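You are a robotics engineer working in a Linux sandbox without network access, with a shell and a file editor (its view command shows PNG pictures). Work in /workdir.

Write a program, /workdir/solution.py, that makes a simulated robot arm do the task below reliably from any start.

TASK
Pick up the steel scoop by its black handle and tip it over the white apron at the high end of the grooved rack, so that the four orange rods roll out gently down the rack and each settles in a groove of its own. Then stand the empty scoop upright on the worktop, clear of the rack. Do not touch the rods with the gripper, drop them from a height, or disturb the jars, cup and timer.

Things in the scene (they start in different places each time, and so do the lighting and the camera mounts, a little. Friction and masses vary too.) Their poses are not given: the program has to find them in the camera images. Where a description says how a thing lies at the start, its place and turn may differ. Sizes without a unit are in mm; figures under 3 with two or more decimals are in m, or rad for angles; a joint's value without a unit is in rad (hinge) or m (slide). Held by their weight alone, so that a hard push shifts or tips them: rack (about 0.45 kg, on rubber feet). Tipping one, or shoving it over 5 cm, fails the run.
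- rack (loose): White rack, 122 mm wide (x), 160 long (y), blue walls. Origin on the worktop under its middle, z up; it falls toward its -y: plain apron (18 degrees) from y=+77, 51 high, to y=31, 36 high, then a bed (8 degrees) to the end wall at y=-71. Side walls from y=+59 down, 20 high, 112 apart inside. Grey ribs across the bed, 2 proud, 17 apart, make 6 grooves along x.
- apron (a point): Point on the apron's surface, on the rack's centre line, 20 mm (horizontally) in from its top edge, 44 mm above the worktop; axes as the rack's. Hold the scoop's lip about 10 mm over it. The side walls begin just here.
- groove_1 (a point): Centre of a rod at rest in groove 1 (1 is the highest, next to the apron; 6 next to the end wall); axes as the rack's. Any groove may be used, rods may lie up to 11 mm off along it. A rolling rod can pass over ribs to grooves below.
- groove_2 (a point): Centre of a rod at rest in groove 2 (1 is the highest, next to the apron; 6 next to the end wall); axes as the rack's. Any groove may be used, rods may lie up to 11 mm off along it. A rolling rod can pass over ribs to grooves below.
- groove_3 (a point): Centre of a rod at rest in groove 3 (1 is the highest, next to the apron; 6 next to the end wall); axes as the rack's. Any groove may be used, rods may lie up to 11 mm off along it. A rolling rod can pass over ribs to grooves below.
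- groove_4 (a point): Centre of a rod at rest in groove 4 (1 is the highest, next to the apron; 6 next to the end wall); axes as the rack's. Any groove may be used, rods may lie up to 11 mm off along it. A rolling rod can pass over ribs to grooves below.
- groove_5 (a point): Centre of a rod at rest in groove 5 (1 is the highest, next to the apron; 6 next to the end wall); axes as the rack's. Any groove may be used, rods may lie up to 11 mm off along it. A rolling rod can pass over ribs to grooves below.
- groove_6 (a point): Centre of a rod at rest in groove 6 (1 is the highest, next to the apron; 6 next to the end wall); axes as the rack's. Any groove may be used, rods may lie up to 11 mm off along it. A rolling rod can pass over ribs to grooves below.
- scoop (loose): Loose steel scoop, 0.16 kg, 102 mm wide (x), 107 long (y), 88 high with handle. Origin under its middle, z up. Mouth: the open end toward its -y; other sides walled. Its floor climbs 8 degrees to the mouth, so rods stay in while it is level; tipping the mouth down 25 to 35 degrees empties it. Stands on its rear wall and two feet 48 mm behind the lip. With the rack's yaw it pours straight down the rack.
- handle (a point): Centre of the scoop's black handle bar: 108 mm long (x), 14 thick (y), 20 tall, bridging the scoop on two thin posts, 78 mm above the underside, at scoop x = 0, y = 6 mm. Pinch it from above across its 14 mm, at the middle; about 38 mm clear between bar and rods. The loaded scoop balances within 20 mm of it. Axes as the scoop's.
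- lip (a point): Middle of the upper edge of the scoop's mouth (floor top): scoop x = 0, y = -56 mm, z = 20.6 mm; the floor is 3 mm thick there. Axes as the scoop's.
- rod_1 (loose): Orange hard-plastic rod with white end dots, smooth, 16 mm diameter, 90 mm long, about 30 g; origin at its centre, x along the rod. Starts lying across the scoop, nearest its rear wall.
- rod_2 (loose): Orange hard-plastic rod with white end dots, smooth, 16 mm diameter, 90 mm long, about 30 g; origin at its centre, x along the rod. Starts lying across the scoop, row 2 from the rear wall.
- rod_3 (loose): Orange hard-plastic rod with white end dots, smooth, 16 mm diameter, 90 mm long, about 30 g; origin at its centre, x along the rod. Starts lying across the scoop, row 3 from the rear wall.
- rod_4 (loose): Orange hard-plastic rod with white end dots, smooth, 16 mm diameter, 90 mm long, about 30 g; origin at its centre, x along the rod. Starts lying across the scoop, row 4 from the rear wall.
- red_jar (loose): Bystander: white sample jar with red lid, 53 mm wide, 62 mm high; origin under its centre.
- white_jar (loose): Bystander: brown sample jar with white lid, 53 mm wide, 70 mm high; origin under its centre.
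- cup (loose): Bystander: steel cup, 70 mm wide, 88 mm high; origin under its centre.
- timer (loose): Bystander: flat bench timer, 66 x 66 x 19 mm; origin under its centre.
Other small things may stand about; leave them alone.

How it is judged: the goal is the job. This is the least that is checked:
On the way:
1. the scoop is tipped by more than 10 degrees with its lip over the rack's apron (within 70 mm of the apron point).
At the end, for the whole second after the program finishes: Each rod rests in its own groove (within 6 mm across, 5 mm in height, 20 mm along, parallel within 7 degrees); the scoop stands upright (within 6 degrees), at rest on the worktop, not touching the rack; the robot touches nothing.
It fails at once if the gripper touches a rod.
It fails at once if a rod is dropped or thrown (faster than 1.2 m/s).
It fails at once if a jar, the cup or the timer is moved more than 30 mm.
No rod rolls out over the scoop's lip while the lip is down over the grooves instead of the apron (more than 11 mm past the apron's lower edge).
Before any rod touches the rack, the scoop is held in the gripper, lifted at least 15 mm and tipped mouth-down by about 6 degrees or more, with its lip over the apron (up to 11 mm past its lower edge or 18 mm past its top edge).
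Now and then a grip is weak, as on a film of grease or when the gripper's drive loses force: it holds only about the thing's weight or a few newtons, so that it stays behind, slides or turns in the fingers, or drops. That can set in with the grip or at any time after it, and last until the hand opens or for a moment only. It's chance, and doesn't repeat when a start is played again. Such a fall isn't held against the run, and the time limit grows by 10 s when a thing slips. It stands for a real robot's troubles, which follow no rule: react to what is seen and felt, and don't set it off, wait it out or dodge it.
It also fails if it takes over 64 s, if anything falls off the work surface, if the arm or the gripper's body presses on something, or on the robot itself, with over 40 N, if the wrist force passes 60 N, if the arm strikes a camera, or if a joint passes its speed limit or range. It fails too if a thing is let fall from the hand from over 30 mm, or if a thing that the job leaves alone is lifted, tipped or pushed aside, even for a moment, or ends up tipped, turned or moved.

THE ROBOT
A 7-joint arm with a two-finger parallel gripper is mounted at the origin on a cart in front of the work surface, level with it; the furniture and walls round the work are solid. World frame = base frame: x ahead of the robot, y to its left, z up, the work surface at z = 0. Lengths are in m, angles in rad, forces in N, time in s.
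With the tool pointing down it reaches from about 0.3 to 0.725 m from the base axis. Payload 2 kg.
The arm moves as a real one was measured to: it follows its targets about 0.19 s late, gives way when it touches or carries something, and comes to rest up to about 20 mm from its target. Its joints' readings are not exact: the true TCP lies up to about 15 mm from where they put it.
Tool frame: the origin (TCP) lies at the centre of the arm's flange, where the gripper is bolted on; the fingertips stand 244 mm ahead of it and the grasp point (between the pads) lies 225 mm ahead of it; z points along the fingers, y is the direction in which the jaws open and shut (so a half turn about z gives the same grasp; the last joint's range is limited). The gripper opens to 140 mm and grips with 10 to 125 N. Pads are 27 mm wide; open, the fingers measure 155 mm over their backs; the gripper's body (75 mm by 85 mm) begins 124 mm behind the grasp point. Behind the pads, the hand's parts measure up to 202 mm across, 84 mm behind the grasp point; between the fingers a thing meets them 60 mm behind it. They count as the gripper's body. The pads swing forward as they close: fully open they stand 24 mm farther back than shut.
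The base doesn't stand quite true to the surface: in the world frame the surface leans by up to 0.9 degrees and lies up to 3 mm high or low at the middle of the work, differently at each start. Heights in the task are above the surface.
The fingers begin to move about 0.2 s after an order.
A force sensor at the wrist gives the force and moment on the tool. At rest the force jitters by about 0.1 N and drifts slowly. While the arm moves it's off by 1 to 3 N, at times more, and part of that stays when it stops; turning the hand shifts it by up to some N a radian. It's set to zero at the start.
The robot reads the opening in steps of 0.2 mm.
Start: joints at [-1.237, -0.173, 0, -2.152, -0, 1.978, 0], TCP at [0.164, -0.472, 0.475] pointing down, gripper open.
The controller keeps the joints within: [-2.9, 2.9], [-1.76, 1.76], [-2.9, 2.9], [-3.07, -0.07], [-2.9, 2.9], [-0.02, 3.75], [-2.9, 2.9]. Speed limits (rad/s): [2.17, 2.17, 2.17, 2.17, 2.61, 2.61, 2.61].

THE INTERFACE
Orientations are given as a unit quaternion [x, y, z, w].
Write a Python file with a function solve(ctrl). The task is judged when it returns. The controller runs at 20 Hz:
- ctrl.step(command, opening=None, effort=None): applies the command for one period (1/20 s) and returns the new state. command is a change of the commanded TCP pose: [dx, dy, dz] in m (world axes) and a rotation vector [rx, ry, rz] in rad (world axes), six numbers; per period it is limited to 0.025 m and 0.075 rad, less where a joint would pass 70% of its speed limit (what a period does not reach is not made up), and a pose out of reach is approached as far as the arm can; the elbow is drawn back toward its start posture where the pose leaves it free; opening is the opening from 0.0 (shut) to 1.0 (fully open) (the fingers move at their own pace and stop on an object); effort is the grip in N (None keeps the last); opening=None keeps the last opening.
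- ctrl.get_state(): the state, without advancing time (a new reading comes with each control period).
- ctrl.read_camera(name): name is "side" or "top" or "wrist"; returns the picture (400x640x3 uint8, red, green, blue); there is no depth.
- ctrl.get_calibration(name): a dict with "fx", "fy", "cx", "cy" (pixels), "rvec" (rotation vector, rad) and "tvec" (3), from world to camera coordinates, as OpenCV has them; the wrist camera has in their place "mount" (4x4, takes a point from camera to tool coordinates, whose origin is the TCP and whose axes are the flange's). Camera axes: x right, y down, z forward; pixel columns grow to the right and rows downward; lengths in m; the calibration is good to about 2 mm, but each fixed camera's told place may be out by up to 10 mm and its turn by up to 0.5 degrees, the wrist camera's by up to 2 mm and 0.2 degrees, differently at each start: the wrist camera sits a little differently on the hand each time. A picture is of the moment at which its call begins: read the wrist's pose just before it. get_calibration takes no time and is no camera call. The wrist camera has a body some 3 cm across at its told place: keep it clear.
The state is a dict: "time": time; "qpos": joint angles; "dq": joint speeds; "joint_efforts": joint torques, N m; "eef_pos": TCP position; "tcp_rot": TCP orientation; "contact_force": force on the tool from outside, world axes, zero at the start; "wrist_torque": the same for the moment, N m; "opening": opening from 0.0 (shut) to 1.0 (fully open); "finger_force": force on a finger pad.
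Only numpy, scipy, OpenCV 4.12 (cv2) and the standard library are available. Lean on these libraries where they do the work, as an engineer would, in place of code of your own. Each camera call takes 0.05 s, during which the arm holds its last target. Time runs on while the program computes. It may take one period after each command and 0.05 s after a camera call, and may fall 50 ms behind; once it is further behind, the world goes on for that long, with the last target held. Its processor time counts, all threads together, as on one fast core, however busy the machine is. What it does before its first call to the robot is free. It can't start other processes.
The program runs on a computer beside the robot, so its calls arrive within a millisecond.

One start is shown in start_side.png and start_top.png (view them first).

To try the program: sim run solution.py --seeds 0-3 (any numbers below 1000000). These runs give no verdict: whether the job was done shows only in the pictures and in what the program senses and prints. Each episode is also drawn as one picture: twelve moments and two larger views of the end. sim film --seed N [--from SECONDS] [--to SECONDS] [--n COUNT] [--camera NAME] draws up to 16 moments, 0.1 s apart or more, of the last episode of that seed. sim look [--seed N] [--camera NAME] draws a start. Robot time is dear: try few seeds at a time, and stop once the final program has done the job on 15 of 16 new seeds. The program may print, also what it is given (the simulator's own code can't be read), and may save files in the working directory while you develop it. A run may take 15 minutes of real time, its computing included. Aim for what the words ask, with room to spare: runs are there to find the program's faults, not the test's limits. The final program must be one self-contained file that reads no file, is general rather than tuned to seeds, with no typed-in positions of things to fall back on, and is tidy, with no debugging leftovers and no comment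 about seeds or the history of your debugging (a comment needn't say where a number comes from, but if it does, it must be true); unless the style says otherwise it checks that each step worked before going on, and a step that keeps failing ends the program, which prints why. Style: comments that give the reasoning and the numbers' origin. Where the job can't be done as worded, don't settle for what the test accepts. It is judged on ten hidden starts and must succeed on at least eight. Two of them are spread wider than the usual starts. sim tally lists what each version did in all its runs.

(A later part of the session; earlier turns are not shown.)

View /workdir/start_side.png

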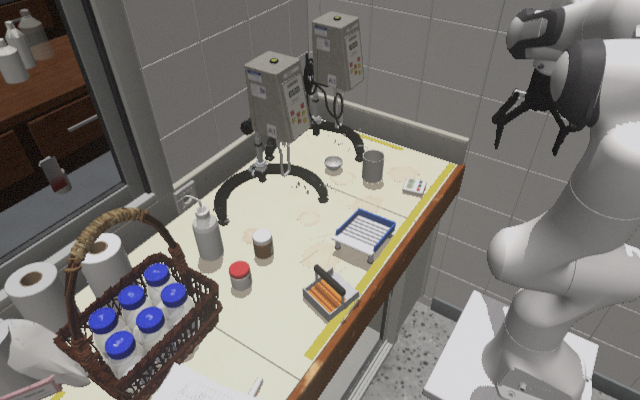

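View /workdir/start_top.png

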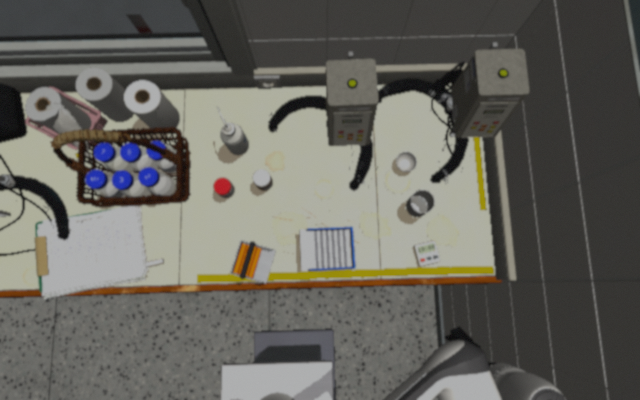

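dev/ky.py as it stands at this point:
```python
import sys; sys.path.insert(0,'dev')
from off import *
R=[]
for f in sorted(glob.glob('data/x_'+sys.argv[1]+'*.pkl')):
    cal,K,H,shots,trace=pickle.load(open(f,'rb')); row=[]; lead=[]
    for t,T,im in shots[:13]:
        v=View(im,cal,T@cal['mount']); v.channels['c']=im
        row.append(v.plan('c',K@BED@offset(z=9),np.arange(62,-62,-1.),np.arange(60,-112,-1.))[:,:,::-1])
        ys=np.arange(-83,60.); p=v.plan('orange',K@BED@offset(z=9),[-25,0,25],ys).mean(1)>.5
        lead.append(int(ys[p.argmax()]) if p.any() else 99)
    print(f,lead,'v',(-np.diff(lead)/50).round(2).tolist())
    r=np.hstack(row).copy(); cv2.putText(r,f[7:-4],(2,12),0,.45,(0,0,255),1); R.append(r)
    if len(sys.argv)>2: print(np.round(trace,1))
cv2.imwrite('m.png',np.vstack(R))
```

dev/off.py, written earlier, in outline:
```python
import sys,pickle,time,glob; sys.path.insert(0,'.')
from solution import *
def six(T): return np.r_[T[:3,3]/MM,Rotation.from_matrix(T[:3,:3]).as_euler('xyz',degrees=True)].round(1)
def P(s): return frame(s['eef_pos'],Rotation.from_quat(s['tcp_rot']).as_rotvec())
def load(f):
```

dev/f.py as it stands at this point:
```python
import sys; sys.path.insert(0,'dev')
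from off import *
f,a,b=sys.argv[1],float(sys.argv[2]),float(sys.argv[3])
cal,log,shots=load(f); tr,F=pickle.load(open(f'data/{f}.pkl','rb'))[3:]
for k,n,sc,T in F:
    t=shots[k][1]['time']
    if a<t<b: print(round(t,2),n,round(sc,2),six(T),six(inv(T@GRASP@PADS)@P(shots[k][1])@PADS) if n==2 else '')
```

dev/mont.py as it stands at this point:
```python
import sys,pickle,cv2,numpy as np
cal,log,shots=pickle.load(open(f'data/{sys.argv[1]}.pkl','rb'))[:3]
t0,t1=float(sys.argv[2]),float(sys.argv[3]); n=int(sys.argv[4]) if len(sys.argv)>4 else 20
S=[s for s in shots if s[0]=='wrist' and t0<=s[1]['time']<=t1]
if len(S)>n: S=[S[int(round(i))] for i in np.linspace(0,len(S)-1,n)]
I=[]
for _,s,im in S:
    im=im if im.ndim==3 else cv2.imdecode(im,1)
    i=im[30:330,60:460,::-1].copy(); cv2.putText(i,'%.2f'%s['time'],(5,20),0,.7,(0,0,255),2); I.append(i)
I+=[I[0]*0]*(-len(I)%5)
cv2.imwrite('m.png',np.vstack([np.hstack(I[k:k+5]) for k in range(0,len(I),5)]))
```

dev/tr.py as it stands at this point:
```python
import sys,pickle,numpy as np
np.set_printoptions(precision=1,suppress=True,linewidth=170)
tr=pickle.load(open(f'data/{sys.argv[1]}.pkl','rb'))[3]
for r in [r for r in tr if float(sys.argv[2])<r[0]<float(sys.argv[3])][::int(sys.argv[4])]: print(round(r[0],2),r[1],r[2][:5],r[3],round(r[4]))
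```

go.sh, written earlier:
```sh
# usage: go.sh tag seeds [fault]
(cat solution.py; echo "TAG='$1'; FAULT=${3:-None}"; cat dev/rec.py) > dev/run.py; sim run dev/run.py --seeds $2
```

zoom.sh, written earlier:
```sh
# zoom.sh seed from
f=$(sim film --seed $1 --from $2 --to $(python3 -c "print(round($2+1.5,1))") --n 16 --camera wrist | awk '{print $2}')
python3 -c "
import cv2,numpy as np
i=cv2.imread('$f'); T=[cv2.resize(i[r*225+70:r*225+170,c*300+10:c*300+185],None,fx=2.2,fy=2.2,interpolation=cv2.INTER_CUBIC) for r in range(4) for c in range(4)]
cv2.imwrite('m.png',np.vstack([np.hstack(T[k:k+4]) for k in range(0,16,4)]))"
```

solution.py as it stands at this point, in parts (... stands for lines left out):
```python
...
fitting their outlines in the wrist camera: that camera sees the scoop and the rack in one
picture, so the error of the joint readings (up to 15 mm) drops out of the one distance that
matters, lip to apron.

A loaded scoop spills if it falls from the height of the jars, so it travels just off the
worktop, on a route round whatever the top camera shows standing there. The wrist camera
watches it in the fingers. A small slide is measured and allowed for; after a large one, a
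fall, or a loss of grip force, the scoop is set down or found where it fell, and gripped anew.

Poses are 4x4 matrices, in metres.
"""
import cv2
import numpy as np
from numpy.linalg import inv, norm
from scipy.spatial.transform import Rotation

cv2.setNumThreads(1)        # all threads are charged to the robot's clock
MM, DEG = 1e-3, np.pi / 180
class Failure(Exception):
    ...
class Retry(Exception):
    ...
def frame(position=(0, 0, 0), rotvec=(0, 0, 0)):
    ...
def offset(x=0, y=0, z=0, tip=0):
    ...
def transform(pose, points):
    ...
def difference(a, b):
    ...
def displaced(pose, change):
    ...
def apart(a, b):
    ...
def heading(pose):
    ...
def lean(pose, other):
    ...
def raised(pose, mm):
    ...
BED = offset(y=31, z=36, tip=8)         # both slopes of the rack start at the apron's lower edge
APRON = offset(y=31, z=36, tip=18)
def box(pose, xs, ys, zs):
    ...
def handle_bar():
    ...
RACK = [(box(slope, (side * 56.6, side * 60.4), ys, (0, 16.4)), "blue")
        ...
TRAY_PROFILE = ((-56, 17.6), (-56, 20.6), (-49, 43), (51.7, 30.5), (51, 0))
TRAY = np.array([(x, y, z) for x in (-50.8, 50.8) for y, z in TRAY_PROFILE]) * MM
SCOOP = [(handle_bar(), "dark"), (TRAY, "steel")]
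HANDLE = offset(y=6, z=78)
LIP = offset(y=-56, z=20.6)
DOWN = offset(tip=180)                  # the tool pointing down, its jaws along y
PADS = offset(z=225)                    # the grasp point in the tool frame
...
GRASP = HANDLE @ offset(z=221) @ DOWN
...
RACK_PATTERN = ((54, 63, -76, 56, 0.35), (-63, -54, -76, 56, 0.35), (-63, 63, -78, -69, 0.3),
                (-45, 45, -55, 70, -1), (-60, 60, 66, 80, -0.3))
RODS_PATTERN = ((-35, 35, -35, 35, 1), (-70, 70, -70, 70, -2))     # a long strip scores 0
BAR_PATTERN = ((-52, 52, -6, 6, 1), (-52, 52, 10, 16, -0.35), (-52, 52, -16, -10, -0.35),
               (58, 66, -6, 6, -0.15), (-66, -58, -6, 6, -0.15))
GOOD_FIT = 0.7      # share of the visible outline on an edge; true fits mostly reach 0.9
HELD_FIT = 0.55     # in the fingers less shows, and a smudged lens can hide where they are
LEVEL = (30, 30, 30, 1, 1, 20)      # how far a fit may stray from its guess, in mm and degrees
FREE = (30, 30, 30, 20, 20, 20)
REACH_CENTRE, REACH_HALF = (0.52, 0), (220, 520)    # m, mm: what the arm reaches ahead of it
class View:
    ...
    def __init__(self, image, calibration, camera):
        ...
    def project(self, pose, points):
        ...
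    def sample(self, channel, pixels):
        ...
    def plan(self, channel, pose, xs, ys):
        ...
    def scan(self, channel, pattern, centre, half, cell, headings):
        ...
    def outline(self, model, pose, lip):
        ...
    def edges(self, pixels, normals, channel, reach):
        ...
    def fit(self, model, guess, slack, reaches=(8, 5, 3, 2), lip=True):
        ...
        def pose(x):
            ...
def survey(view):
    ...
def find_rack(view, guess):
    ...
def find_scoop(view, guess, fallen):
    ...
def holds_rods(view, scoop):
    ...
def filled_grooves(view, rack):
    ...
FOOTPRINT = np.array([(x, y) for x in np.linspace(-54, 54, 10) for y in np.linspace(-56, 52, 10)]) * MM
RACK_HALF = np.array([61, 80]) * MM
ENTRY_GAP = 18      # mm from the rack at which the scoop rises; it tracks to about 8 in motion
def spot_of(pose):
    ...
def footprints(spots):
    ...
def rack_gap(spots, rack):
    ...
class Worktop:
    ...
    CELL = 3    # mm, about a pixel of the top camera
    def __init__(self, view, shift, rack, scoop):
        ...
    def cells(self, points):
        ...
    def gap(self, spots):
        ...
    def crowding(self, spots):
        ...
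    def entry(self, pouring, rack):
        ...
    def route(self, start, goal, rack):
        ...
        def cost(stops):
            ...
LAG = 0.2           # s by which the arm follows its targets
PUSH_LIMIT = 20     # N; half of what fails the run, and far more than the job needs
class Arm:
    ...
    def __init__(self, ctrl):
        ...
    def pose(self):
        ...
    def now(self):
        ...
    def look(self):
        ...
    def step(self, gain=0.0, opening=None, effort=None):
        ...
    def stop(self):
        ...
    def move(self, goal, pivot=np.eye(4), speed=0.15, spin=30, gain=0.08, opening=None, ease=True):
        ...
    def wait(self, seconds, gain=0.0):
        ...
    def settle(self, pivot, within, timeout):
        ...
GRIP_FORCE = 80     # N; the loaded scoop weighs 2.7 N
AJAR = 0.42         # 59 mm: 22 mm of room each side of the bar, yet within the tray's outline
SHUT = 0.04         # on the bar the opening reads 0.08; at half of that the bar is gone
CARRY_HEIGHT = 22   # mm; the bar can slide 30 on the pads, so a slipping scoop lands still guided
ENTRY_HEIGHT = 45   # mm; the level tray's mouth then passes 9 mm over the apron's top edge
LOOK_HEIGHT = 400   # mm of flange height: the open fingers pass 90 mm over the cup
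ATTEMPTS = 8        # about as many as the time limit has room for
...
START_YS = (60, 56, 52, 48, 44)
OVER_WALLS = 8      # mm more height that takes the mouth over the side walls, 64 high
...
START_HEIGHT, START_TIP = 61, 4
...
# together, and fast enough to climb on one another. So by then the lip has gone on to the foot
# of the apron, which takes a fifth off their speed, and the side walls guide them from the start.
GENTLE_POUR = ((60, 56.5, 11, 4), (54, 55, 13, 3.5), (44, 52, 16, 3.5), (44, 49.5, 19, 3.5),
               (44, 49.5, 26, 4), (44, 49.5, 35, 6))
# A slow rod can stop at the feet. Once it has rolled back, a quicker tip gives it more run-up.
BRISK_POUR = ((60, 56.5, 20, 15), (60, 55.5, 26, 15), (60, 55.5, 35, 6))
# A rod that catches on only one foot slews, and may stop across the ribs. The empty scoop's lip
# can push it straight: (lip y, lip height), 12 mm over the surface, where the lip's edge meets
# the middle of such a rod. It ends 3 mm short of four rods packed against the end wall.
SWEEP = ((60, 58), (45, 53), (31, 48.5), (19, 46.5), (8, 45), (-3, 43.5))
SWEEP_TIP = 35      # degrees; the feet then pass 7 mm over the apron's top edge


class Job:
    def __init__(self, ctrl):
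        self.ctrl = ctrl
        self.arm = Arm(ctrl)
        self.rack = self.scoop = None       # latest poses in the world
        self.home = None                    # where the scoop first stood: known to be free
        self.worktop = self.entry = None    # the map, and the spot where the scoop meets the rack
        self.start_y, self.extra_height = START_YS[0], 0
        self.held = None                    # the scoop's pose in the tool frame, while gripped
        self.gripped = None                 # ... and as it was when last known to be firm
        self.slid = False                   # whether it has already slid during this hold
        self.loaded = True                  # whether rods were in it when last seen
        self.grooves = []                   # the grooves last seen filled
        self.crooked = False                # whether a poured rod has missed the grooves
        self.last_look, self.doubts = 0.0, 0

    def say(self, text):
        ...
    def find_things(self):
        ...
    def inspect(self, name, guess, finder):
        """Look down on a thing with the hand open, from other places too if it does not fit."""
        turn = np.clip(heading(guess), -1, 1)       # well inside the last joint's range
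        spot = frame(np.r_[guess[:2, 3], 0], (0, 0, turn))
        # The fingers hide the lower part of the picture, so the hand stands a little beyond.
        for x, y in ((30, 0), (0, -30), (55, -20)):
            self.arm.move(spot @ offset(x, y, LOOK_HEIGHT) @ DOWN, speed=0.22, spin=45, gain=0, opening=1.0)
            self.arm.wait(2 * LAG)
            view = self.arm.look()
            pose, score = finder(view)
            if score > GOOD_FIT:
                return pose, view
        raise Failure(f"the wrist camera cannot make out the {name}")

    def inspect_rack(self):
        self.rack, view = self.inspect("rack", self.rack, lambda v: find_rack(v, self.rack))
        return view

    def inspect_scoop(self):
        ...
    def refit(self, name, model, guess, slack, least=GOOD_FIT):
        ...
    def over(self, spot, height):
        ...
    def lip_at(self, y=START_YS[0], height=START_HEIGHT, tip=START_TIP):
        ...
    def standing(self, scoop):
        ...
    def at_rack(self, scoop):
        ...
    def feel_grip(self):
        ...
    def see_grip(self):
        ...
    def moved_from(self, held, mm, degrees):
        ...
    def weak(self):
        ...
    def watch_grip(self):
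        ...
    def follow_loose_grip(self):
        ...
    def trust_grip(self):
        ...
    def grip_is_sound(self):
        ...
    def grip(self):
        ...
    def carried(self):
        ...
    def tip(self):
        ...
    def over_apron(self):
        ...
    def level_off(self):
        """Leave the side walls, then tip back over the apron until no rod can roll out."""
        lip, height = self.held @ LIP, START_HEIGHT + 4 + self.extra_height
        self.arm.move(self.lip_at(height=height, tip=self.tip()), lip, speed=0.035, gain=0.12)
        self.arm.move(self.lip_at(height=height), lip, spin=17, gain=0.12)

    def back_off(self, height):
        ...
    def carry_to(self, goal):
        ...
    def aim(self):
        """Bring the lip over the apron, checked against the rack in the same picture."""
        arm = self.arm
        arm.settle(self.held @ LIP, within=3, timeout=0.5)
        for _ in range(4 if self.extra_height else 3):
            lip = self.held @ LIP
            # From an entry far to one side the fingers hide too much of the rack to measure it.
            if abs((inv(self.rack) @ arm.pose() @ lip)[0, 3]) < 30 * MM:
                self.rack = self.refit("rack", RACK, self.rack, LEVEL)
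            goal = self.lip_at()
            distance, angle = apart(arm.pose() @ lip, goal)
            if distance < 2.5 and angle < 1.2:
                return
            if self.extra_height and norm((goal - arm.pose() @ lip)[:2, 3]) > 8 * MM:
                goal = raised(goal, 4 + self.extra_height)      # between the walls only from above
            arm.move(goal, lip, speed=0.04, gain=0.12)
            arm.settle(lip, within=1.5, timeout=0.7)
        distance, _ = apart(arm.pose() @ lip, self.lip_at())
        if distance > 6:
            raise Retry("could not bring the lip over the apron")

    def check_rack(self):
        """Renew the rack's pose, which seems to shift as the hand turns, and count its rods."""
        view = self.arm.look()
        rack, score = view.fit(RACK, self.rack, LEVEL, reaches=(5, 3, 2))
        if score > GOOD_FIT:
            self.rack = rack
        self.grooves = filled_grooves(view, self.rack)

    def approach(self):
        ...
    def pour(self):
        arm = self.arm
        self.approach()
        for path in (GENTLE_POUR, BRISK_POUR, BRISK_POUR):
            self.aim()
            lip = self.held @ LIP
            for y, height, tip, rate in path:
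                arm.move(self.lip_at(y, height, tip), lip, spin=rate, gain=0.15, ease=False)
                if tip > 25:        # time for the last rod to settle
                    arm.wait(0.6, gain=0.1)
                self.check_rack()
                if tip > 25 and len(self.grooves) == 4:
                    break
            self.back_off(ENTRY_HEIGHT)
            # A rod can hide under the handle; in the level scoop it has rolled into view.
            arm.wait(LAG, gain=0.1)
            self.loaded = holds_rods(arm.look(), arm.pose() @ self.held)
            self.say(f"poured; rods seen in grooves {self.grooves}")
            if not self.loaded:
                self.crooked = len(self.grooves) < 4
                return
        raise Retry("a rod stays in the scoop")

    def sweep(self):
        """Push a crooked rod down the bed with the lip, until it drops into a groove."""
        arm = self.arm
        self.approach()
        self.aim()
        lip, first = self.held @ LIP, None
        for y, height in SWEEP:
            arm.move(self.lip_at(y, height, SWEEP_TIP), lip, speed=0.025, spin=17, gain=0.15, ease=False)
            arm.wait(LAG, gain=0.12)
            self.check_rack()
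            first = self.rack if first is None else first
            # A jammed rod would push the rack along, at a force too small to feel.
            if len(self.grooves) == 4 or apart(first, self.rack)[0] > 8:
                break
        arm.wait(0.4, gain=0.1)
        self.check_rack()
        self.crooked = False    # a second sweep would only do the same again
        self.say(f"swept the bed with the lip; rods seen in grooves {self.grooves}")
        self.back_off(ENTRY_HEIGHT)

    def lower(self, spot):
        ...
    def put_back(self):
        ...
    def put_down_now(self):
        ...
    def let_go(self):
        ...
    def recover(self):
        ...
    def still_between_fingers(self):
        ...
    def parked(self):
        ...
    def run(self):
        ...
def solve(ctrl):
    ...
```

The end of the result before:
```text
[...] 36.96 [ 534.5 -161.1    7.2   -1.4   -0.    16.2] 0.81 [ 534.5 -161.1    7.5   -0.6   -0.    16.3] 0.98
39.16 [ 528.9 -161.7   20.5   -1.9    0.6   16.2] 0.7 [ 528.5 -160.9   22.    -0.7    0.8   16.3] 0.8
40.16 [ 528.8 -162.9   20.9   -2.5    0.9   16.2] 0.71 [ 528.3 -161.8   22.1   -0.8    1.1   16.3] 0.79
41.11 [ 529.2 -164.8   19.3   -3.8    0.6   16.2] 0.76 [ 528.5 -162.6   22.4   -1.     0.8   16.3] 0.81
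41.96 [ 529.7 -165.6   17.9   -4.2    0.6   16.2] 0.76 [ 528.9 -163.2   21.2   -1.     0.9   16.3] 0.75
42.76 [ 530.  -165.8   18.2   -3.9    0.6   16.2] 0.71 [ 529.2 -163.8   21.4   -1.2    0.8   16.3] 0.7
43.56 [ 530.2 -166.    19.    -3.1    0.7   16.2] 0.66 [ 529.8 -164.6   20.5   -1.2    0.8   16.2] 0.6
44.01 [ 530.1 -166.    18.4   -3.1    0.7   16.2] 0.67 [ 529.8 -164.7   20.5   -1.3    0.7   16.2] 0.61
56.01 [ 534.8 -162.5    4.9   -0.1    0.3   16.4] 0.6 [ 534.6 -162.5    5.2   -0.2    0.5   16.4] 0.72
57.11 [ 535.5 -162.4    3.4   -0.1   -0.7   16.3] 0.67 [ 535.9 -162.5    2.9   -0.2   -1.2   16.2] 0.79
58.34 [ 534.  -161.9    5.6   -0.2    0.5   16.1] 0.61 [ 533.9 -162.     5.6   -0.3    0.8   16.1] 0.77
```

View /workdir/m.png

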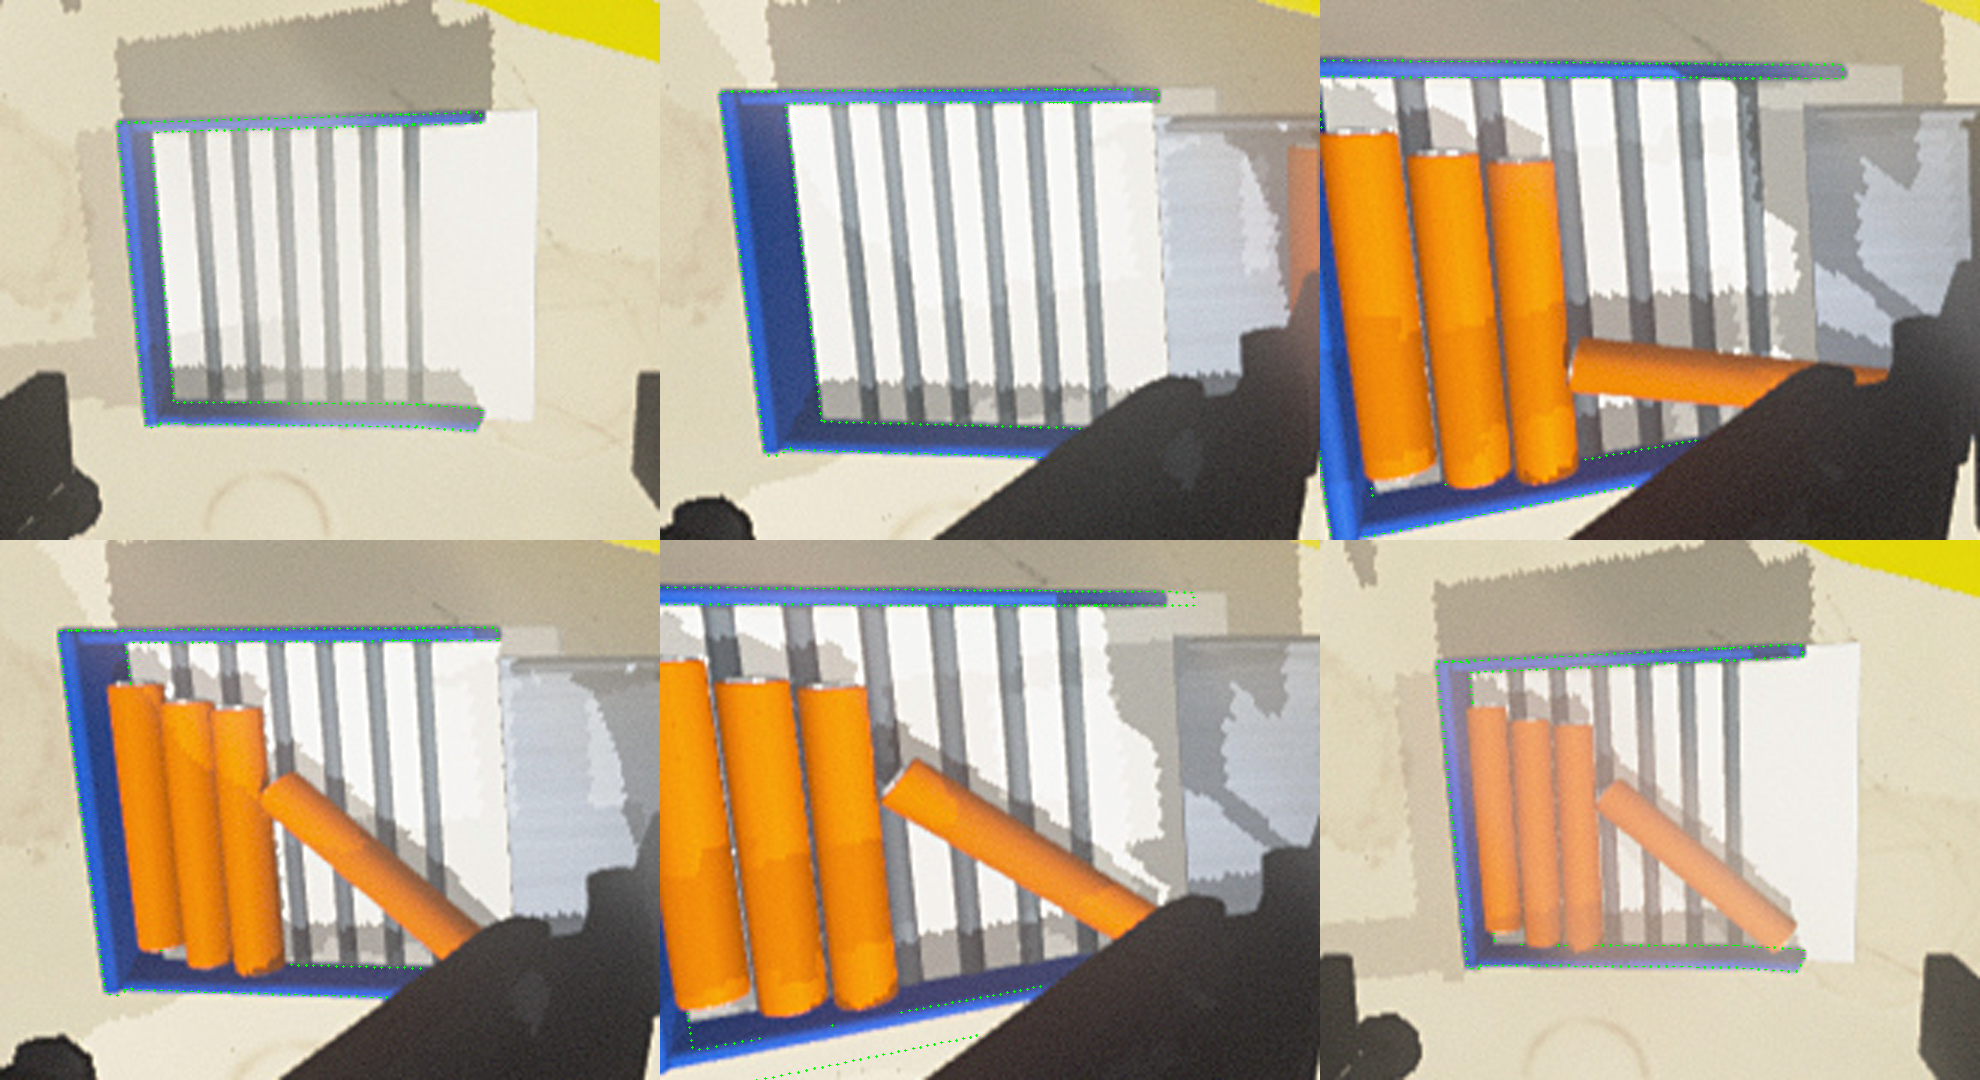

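```bash
cd /workdir && python3 dev/ky.py "" v | grep -v '^$' | awk '/^data/{print;n=0;next}{n++; if(n%6==0)print}' | head -60; python3 - <<'E'
import sys; sys.path.insert(0,'dev')
from off import *
cal,log,shots=load('k_36960'); tr,F=pickle.load(open('data/k_36960.pkl','rb'))[3:]
I=[]
for t in (9.0,23.5,33.9,36.96):
    k,n,sc,T=min([x for x in F if x[1]==2],key=lambda x:abs(shots[x[0]][1]['time']-t)); v=V(cal,shots[k]); v.channels['c']=shots[k][2]
    I.append(v.plan('c',T@offset(y=-56,z=20.6,tip=-8)@offset(z=0 if t>30 else 8),np.arange(-56,56,.25),np.arange(-5,112,.25))[:,:,::-1])
cv2.imwrite('m.png',np.hstack(I))
E
```

View /workdir/m.png

```text
data/x_A_77928.pkl [99, 56, 39, 19, -3, -21, -43, -64, -83, -83, -83, -83, -83] v [0.86, 0.34, 0.4, 0.44, 0.36, 0.44, 0.42, 0.38, 0.0, 0.0, 0.0, 0.0]
 [17.2  0.1 60.  57.2 12.3 -1.  -0.7 -2.7]
 [17.9  0.1 60.4 57.2 14.3 -0.8 -0.5 -2.3]
 [18.5 -0.1 59.9 56.8 16.8 -0.7 -0.4 -2.9]
 [19.1 -0.2 59.6 56.5 19.2 -0.6 -0.4 -2.8]
 [19.7 -0.4 59.3 56.2 21.6 -0.8 -0.5 -2.8]
data/x_B_77928.pkl [44, 29, 11, -12, -23, -39, -56, -75, -83, -83, -83, -83, -83] v [0.3, 0.36, 0.46, 0.22, 0.32, 0.34, 0.38, 0.16, 0.0, 0.0, 0.0, 0.0]
 [22.9  0.5 57.5 57.  12.1 -0.9 -0.6 -2.6]
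 [23.6 -0.  53.3 55.5 13.7 -1.  -0.2 -2.6]
 [24.2 -0.2 46.1 52.8 15.6 -0.6 -0.6 -2.6]
 [24.8  0.2 44.6 52.4 17.4 -0.6  0.1 -2.6]
 [25.4 -0.2 44.  51.7 19.5 -1.  -0.6 -2.6]
 [26.  -0.4 43.8 51.1 21.5 -0.9 -0.4 -2.4]
data/x_C_77928.pkl [99, 48, 30, 9, -13, -32, -59, -83, -83, -83, -83, -83, -83] v [1.02, 0.36, 0.42, 0.44, 0.38, 0.54, 0.48, 0.0, 0.0, 0.0, 0.0, 0.0]
 [17.2  0.3 56.8 56.7 12.2 -0.8 -0.6 -2.6]
 [17.8  0.4 51.9 55.3 13.4 -0.8 -0.5 -2.6]
 [18.4 -0.2 44.8 53.3 14.7 -0.8  0.  -2.5]
 [19.1  0.4 43.7 52.9 15.  -0.7 -0.5 -2.5]
 [19.8  3.9 56.1 53.  15.3 -0.9 -0.7 -2.6]
 [20.4  3.7 55.9 53.  15.9 -0.7 -0.9 -2.3]
 [21.  -3.7 57.4 52.2 18.2 -1.1 -0.7 -2.8]
 [21.6 -3.8 58.1 57.5 20.7 -1.1 -0.7 -2.7]
```

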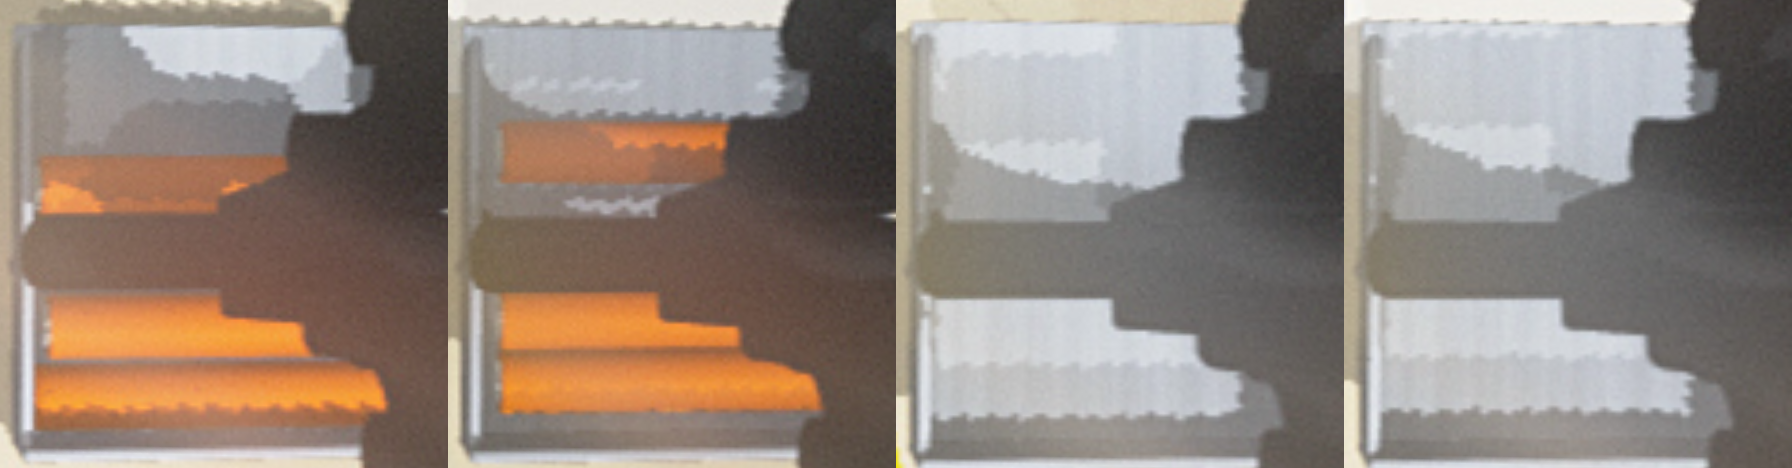

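```bash
cd /workdir && python3 - <<'E'
s=open('solution.py').read()
def rep(a,b):
    global s
    assert s.count(a)==1,a
    s=s.replace(a,b)
rep('''# can push it straight: (lip y, lip height), 12 mm over the surface, where the lip's edge meets
# the middle of such a rod. It ends 3 mm short of four rods packed against the end wall.
SWEEP = ((60, 58), (45, 53), (31, 48.5), (19, 46.5), (8, 45), (-3, 43.5))
SWEEP_TIP = 35      # degrees; the feet then pass 7 mm over the apron's top edge
''','''# can push it straight. Stages: (lip y, lip height, tip). The lip runs 12 mm over the surface, where
# its edge meets the middle of such a rod, and at 35 degrees the feet clear the apron by 7 mm.
# It ends 3 mm short of four rods packed against the end wall.
SWEEP = ((60, 60, 15), (60, 59, 25), (60, 58, 35), (45, 53, 35), (31, 48.5, 35), (14, 46, 35), (-3, 43.5, 35))
''')
rep('''        lip, first = self.held @ LIP, None
        for y, height in SWEEP:
            arm.move(self.lip_at(y, height, SWEEP_TIP), lip, speed=0.025, spin=17, gain=0.15, ease=False)
            arm.wait(LAG, gain=0.12)
            self.check_rack()
            first = self.rack if first is None else first
            # A jammed rod would push the rack along, at a force too small to feel.
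            if len(self.grooves) == 4 or apart(first, self.rack)[0] > 8:
                break
''','''        lip = self.held @ LIP
        for y, height, tip in SWEEP:
            before = self.rack
            arm.move(self.lip_at(y, height, tip), lip, speed=0.025, spin=17, gain=0.15, ease=False)
            self.check_rack()
            # A jammed rod would push the rack along, at a force too small to feel.
            if len(self.grooves) == 4 or apart(before, self.rack)[0] > 6:
                break
''')
rep('''        if score > GOOD_FIT:
            self.rack = rack
''','''        if score > 0.85:    # a fit that takes one edge of a wall for the other scores up to 0.8
            self.rack = rack
''')
rep('''        self.home = None  ''','''        self.level_rack = None              # the rack as last measured with the hand level
        self.home = None  ''')
rep('''        self.rack, view = self.inspect("rack", self.rack, lambda v: find_rack(v, self.rack))
''','''        self.rack, view = self.inspect("rack", self.rack, lambda v: find_rack(v, self.rack))
        self.level_rack = self.rack
''')
rep('''                self.rack = self.refit("rack"''','''                self.rack = self.level_rack = self.refit("rack"''')
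rep('''speed=0.035, gain=0.12)
''','''speed=0.035, gain=0.12)
        self.rack = self.level_rack
''')
open('solution.py','w').write(s)
E
bash dev/go.sh k 301;  python3 dev/f.py k_36960 0 70 | awk '$2==5'
```

```text
seed 301: ran (46.71 s, 0.61 s of it while the program computed)
  peaks (forces smoothed over 0.04 s; joint_speed as a share of its limit): {'wrist_N': 3.39, 'joint_speed': 0.47}
  printed:
     26.6 s: poured; rods seen in grooves [5, 6]
     35.1 s: swept the bed with the lip; rods seen in grooves [3, 4, 5, 6]
     45.0 s: done: rods in grooves [3, 4, 5, 6], the scoop upright and clear of the rack
    entry [-0.5 96.6] min gap 82.163956
    saved k_36960 inspect_scoop@2.9 grip@5.0 pour@9.3 carry_to@9.3 aim@11.5 back_off@23.1 sweep@26.6 aim@26.6 back_off@35.1 put_back@39.6 carry_to@39.6 let_go@42.9 inspect_scoop@44.0
    min fit rack 0.70 scoop 0.53
seed 301 drawn, picture: /workdir/pics/film_41_301.png
1 run
2.75 5 0.81 [ 534.6 -164.1    4.3   -0.6    0.3   16.3] 
11.9 5 0.99 [ 535.1 -159.5    7.8   -0.9   -0.1   16.2] 
13.95 5 0.97 [ 534.6 -160.9    7.    -0.9   -0.1   16.3] 
15.8 5 0.98 [ 533.3 -161.5    7.2   -0.9    0.4   16.1] 
16.5 5 0.97 [ 533.  -162.     6.7   -0.8    0.3   16.2] 
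17.5 5 0.95 [ 532.4 -162.4    6.4   -0.9    0.6   16.1] 
18.45 5 0.94 [ 531.9 -162.7    6.1   -0.9    0.7   16.1] 
20.9 5 0.94 [ 530.5 -163.3    5.4   -0.9    0.9   16.2] 
23.1 5 0.94 [ 528.9 -164.     4.4   -0.8    1.1   16.3] 
27.45 5 0.99 [ 534.9 -160.1    8.2   -1.1   -0.1   16.2] 
29.5 5 0.96 [ 534.4 -161.1    7.3   -1.1    0.1   16.2] 
30.3 5 0.98 [ 532.5 -162.2    7.    -1.     0.4   16.1] 
30.95 5 0.98 [ 531.2 -163.2    5.7   -1.     0.6   16.2] 
31.6 5 0.98 [ 529.1 -163.8    5.    -0.8    1.1   16.3] 
32.35 5 0.95 [ 528.5 -164.     4.6   -0.7    1.2   16.3] 
33.0 5 0.92 [ 528.4 -163.9    4.6   -0.5    1.5   16.4] 
33.8 5 0.8 [ 528.4 -164.     4.5   -0.3    1.5   16.3] 
34.6 5 0.73 [ 528.4 -164.1    4.1   -0.4    1.5   16.3] 
35.05 5 0.7 [ 528.4 -164.     3.8   -0.3    1.4   16.3]
```

```bash
cd /workdir && python3 dev/mont.py k_36960 31 37 20; cp m.png m1.png; python3 dev/tr.py k_36960 31 38 3; bash dev/zoom.sh 301 18.8
```

View /workdir/m1.png

View /workdir/m.png

```text
31.05 [ 0.4 61.1 61.3 23.1  0.3  0.1] [-1.8 -0.1  1.  -1.2 -1.6] [ 1.1  0.4 -1.9] 82
31.25 [ 0.2 57.8 59.9 25.8  0.1 -0.1] [-1.9 -0.   1.  -1.2 -1.9] [ 0.3  0.7 -1.8] 82
31.45 [ 0.4 60.  59.2 29.   0.1  0.1] [-1.8 -0.1  0.9 -1.2 -2. ] [ 0.5  0.7 -1.8] 82
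31.7 [ 1.1 59.8 58.9 33.1 -0.4 -0.1] [-1.9 -0.1  0.8 -1.1 -2.1] [ 0.4  0.8 -1.8] 82
31.9 [ 0.8 55.3 55.9 35.4 -0.4 -0.2] [-1.8 -0.1  0.7 -1.1 -2.1] [ 0.7 -0.2 -2. ] 82
32.1 [ 2.7 52.7 53.8 35.8 -0.4 -0.1] [-1.8 -0.1  0.7 -1.1 -2.1] [ 0.5  0.7 -2. ] 82
32.3 [ 5.5 52.1 54.3 35.9 -0.6  0.1] [-1.8 -0.1  0.8 -1.1 -2.1] [ 0.3  1.1 -1.6] 82
32.6 [ 6.2 48.4 54.3 35.9 -0.9 -0.4] [-1.7 -0.1  0.6 -1.  -2.1] [ 0.5  0.9 -1.5] 82
32.8 [ 5.6 45.2 53.1 35.9 -0.9 -0.6] [-1.8 -0.1  0.8 -1.1 -2.2] [ 0.4  0.8 -1.3] 82
33.0 [ 3.4 39.5 50.6 35.7 -0.7 -0.4] [-1.8 -0.1  0.7 -1.  -2.2] [ 0.8  0.8 -1.7] 82
33.25 [ 1.5 32.5 47.5 35.4 -0.6 -0.2] [-1.8 -0.1  0.6 -1.  -2.2] [ 0.5  0.9 -1.9] 82
33.45 [ 1.  27.9 46.8 35.3 -0.5 -0. ] [-1.9 -0.1  0.7 -1.1 -2.2] [ 0.4  0.8 -2.2] 82
33.65 [ 0.9 22.8 46.2 35.3 -0.4 -0. ] [-1.8 -0.1  0.6 -1.  -2.2] [ 0.9  0.8 -1.8] 82
33.9 [ 0.8 15.8 45.5 35.3 -0.3 -0. ] [-1.8 -0.1  0.6 -1.1 -2.2] [ 0.7  0.6 -1.9] 82
34.1 [ 1.  12.5 44.5 35.4 -0.3 -0. ] [-1.8 -0.1  0.6 -1.  -2.2] [ 0.9  0.9 -1.7] 82
34.3 [ 1.1  8.8 44.2 35.3 -0.3  0.1] [-1.8 -0.1  0.7 -1.  -2.2] [ 0.6  0.8 -1.7] 82
34.5 [ 0.9  3.9 43.8 35.3 -0.3 -0. ] [-1.9 -0.1  0.7 -1.1 -2.3] [ 0.6  1.1 -1.9] 82
34.8 [ 0.7 -3.1 42.6 35.3 -0.3 -0.1] [-1.9 -0.1  0.7 -1.1 -2.3] [ 0.9  0.4 -2. ] 82
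35.0 [ 1.2 -3.9 42.  35.4 -0.4 -0. ] [-1.9 -0.1  0.6 -1.  -2.3] [ 0.9  0.7 -1.6] 82
35.25 [ 1.8 -3.2 42.3 35.4 -0.4  0.2] [-1.9 -0.1  0.7 -1.1 -2.3] [ 0.6  0.8 -1.8] 82
35.45 [ 2.1 -2.7 42.4 35.4 -0.5  0.3] [-1.8 -0.1  0.7 -1.1 -2.2] [ 0.5  0.6 -1.7] 82
35.65 [ 3.6 -0.7 42.8 35.5 -0.6  0.5] [-1.8 -0.1  0.7 -1.1 -2.2] [ 0.6  0.6 -1.3] 82
35.85 [ 6.5  3.4 43.6 35.6 -0.8  0.9] [-1.9 -0.1  0.8 -1.1 -2.3] [ 0.1  0.4 -2.1] 82
36.05 [ 6.1 11.1 45.7 35.9 -0.7  1.4] [-1.9 -0.1  0.8 -1.1 -2.1] [ 1.   0.9 -1.9] 82
36.25 [ 2.8 23.4 52.3 36.2 -0.4  1.6] [-1.8 -0.1  0.7 -1.1 -2.1] [ 0.8  0.8 -2.1] 82
36.45 [-2.3 36.2 60.3 36.2  0.1  1.6] [-1.8 -0.1  0.7 -1.1 -2.2] [ 0.8  0.5 -1.9] 82
36.65 [-5.4 46.1 64.4 35.9  0.6  1.4] [-1.8 -0.1  0.6 -1.1 -2.1] [ 0.3  1.2 -1.4] 82
36.85 [-6.2 53.9 65.4 35.3  0.7  1.1] [-1.8 -0.1  0.7 -1.1 -2.2] [ 0.3  0.5 -1.9] 82
37.05 [-5.3 59.6 65.7 35.1  0.6  0.7] [-1.8 -0.1  0.7 -1.  -2.2] [ 0.2  0.8 -1.6] 82
37.25 [-9.4 59.6 63.6 35.6  1.9  0.6] [-1.8 -0.1  0.7 -1.1 -2.1] [ 0.7  0.8 -1.6] 82
37.45 [-7.4 58.4 62.4 35.1  1.7  0.2] [-1.8 -0.1  0.7 -1.1 -2.1] [ 0.5  0.3 -2.2] 82
37.65 [-1.6 59.5 62.2 33.6  1.2 -0.3] [-1.8 -0.1  0.7 -1.1 -2.1] [ 1.3 -0.3 -2. ] 82
37.85 [ 2.5 62.  64.1 30.2  1.5 -0.6] [-1.9 -0.1  1.1 -1.3 -1.6] [ 1.3  0.4 -2.5] 82
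```

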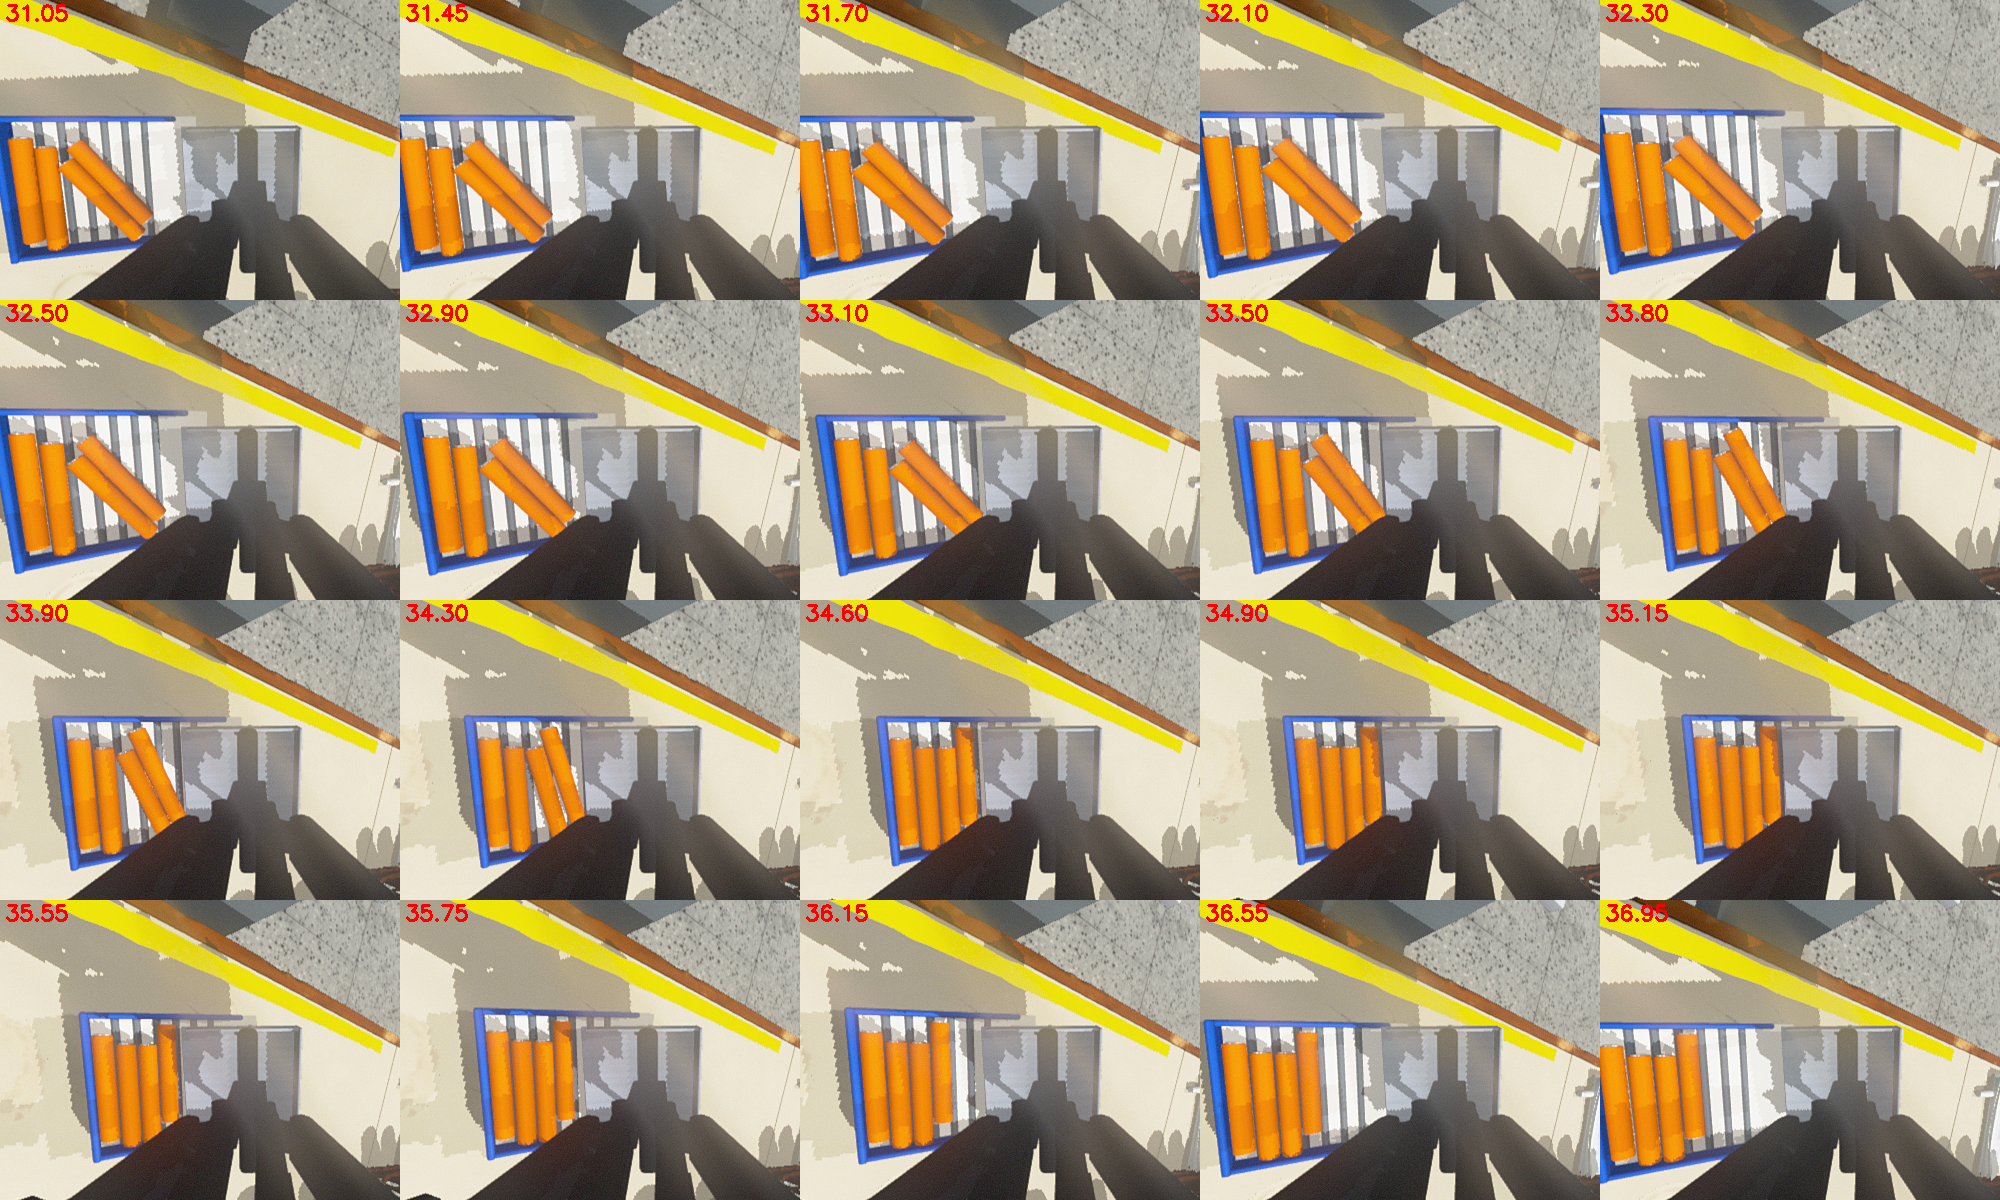

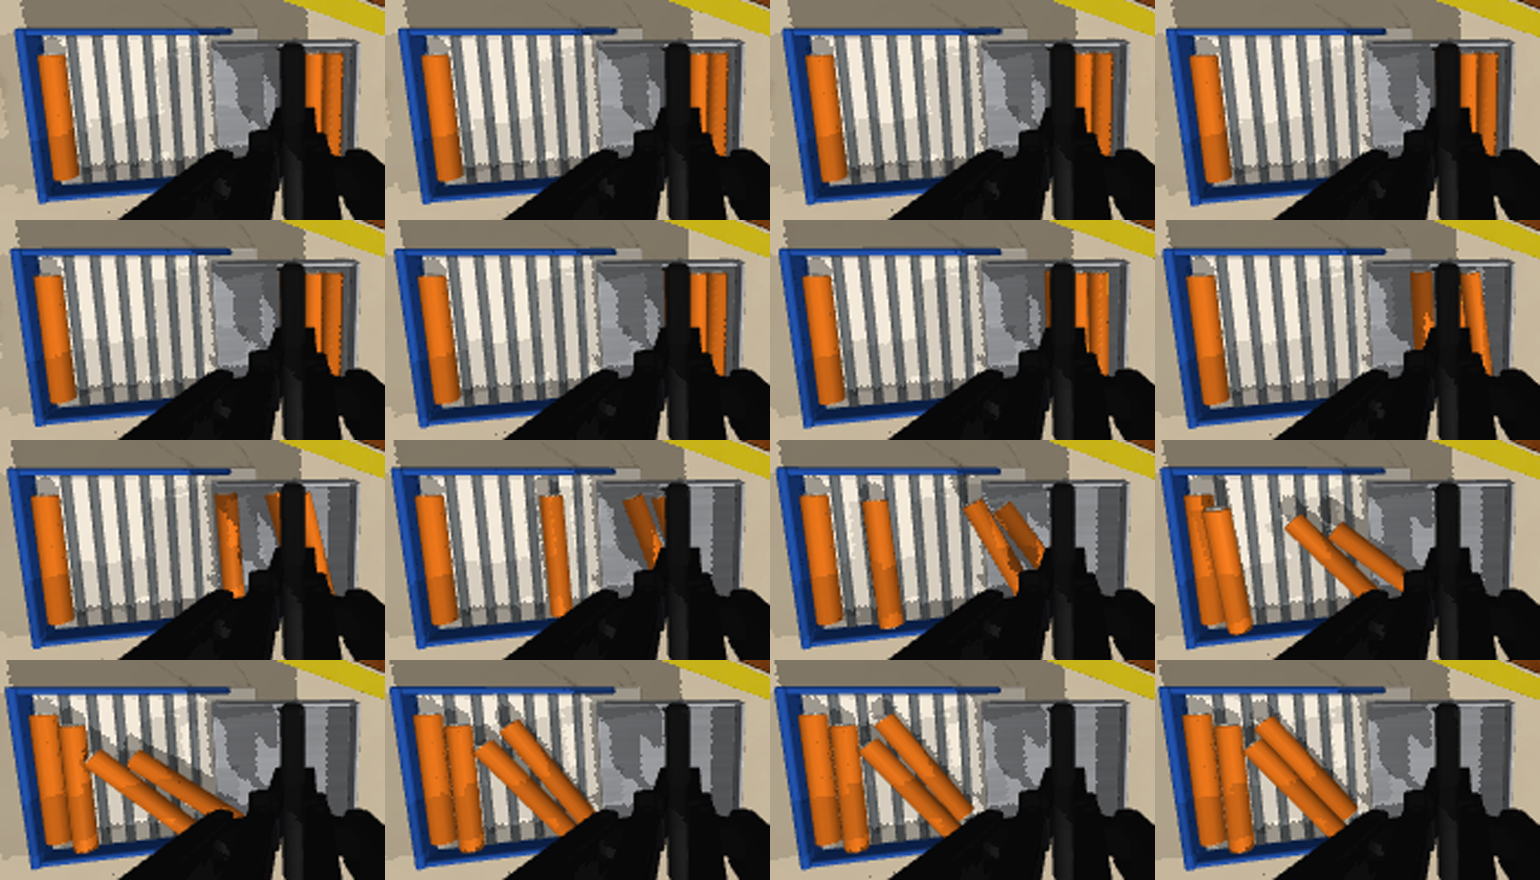

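```bash
cd /workdir && python3 - <<'E'
s=open('solution.py').read()
def rep(a,b):
    global s
    assert s.count(a)==1,a
    s=s.replace(a,b)
rep('''and gripped anew.

''','''and gripped anew.
A rod that stops across the ribs is pushed straight with the lip of the empty scoop.

''')
rep('''(60, 58, 35), (45, 53, 35), (31, 48.5, 35), (14, 46, 35), (-3, 43.5, 35))''','''(60, 58, 35),
         (45, 53, 35), (31, 48.5, 35), (14, 46, 35), (-3, 43.5, 35))''')
rep('''        self.rack = self.level_rack
''','''        self.rack = self.level_rack     # it seems to lie some 7 mm elsewhere from a tipped hand
''')
open('solution.py','w').write(s)
E
awk 'length>110{print FILENAME": "FNR": "length}' solution.py; python3 -m pyflakes solution.py 2>&1 | head -3; md5sum solution.py; sim run solution.py --seeds 400-403 | grep -v -e printed:
```

```text
e7d85bf5e4dcdeb7ce67e39351646041  solution.py
seed 400: ran (35.21 s, 0.91 s of it while the program computed)
  peaks (forces smoothed over 0.04 s; joint_speed as a share of its limit): {'wrist_N': 5.85, 'joint_speed': 0.23}
     26.5 s: poured; rods seen in grooves [3, 4, 5, 6]
     33.9 s: done: rods in grooves [3, 4, 5, 6], the scoop upright and clear of the rack
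seed 401: ran (35.98 s, 1.03 s of it while the program computed)
  peaks (forces smoothed over 0.04 s; joint_speed as a share of its limit): {'wrist_N': 3.53, 'joint_speed': 0.32}
     28.1 s: poured; rods seen in grooves [3, 4, 5, 6]
     34.7 s: done: rods in grooves [3, 4, 5, 6], the scoop upright and clear of the rack
seed 402: ran (40.96 s, 0.96 s of it while the program computed)
  peaks (forces smoothed over 0.04 s; joint_speed as a share of its limit): {'wrist_N': 4.41, 'joint_speed': 0.37}
     32.1 s: poured; rods seen in grooves [3, 4, 5, 6]
     39.7 s: done: rods in grooves [3, 4, 5, 6], the scoop upright and clear of the rack
seed 403: ran (35.78 s, 0.98 s of it while the program computed)
  peaks (forces smoothed over 0.04 s; joint_speed as a share of its limit): {'wrist_N': 5.86, 'joint_speed': 0.34}
     27.3 s: poured; rods seen in grooves [3, 4, 5, 6]
     34.5 s: done: rods in grooves [3, 4, 5, 6], the scoop upright and clear of the rack
seed 400 drawn, picture: /workdir/pics/film_45_400.png
seed 401 drawn, picture: /workdir/pics/film_45_401.png
seed 402 drawn, picture: /workdir/pics/film_45_402.png
seed 403 drawn, picture: /workdir/pics/film_45_403.png
4 run
```

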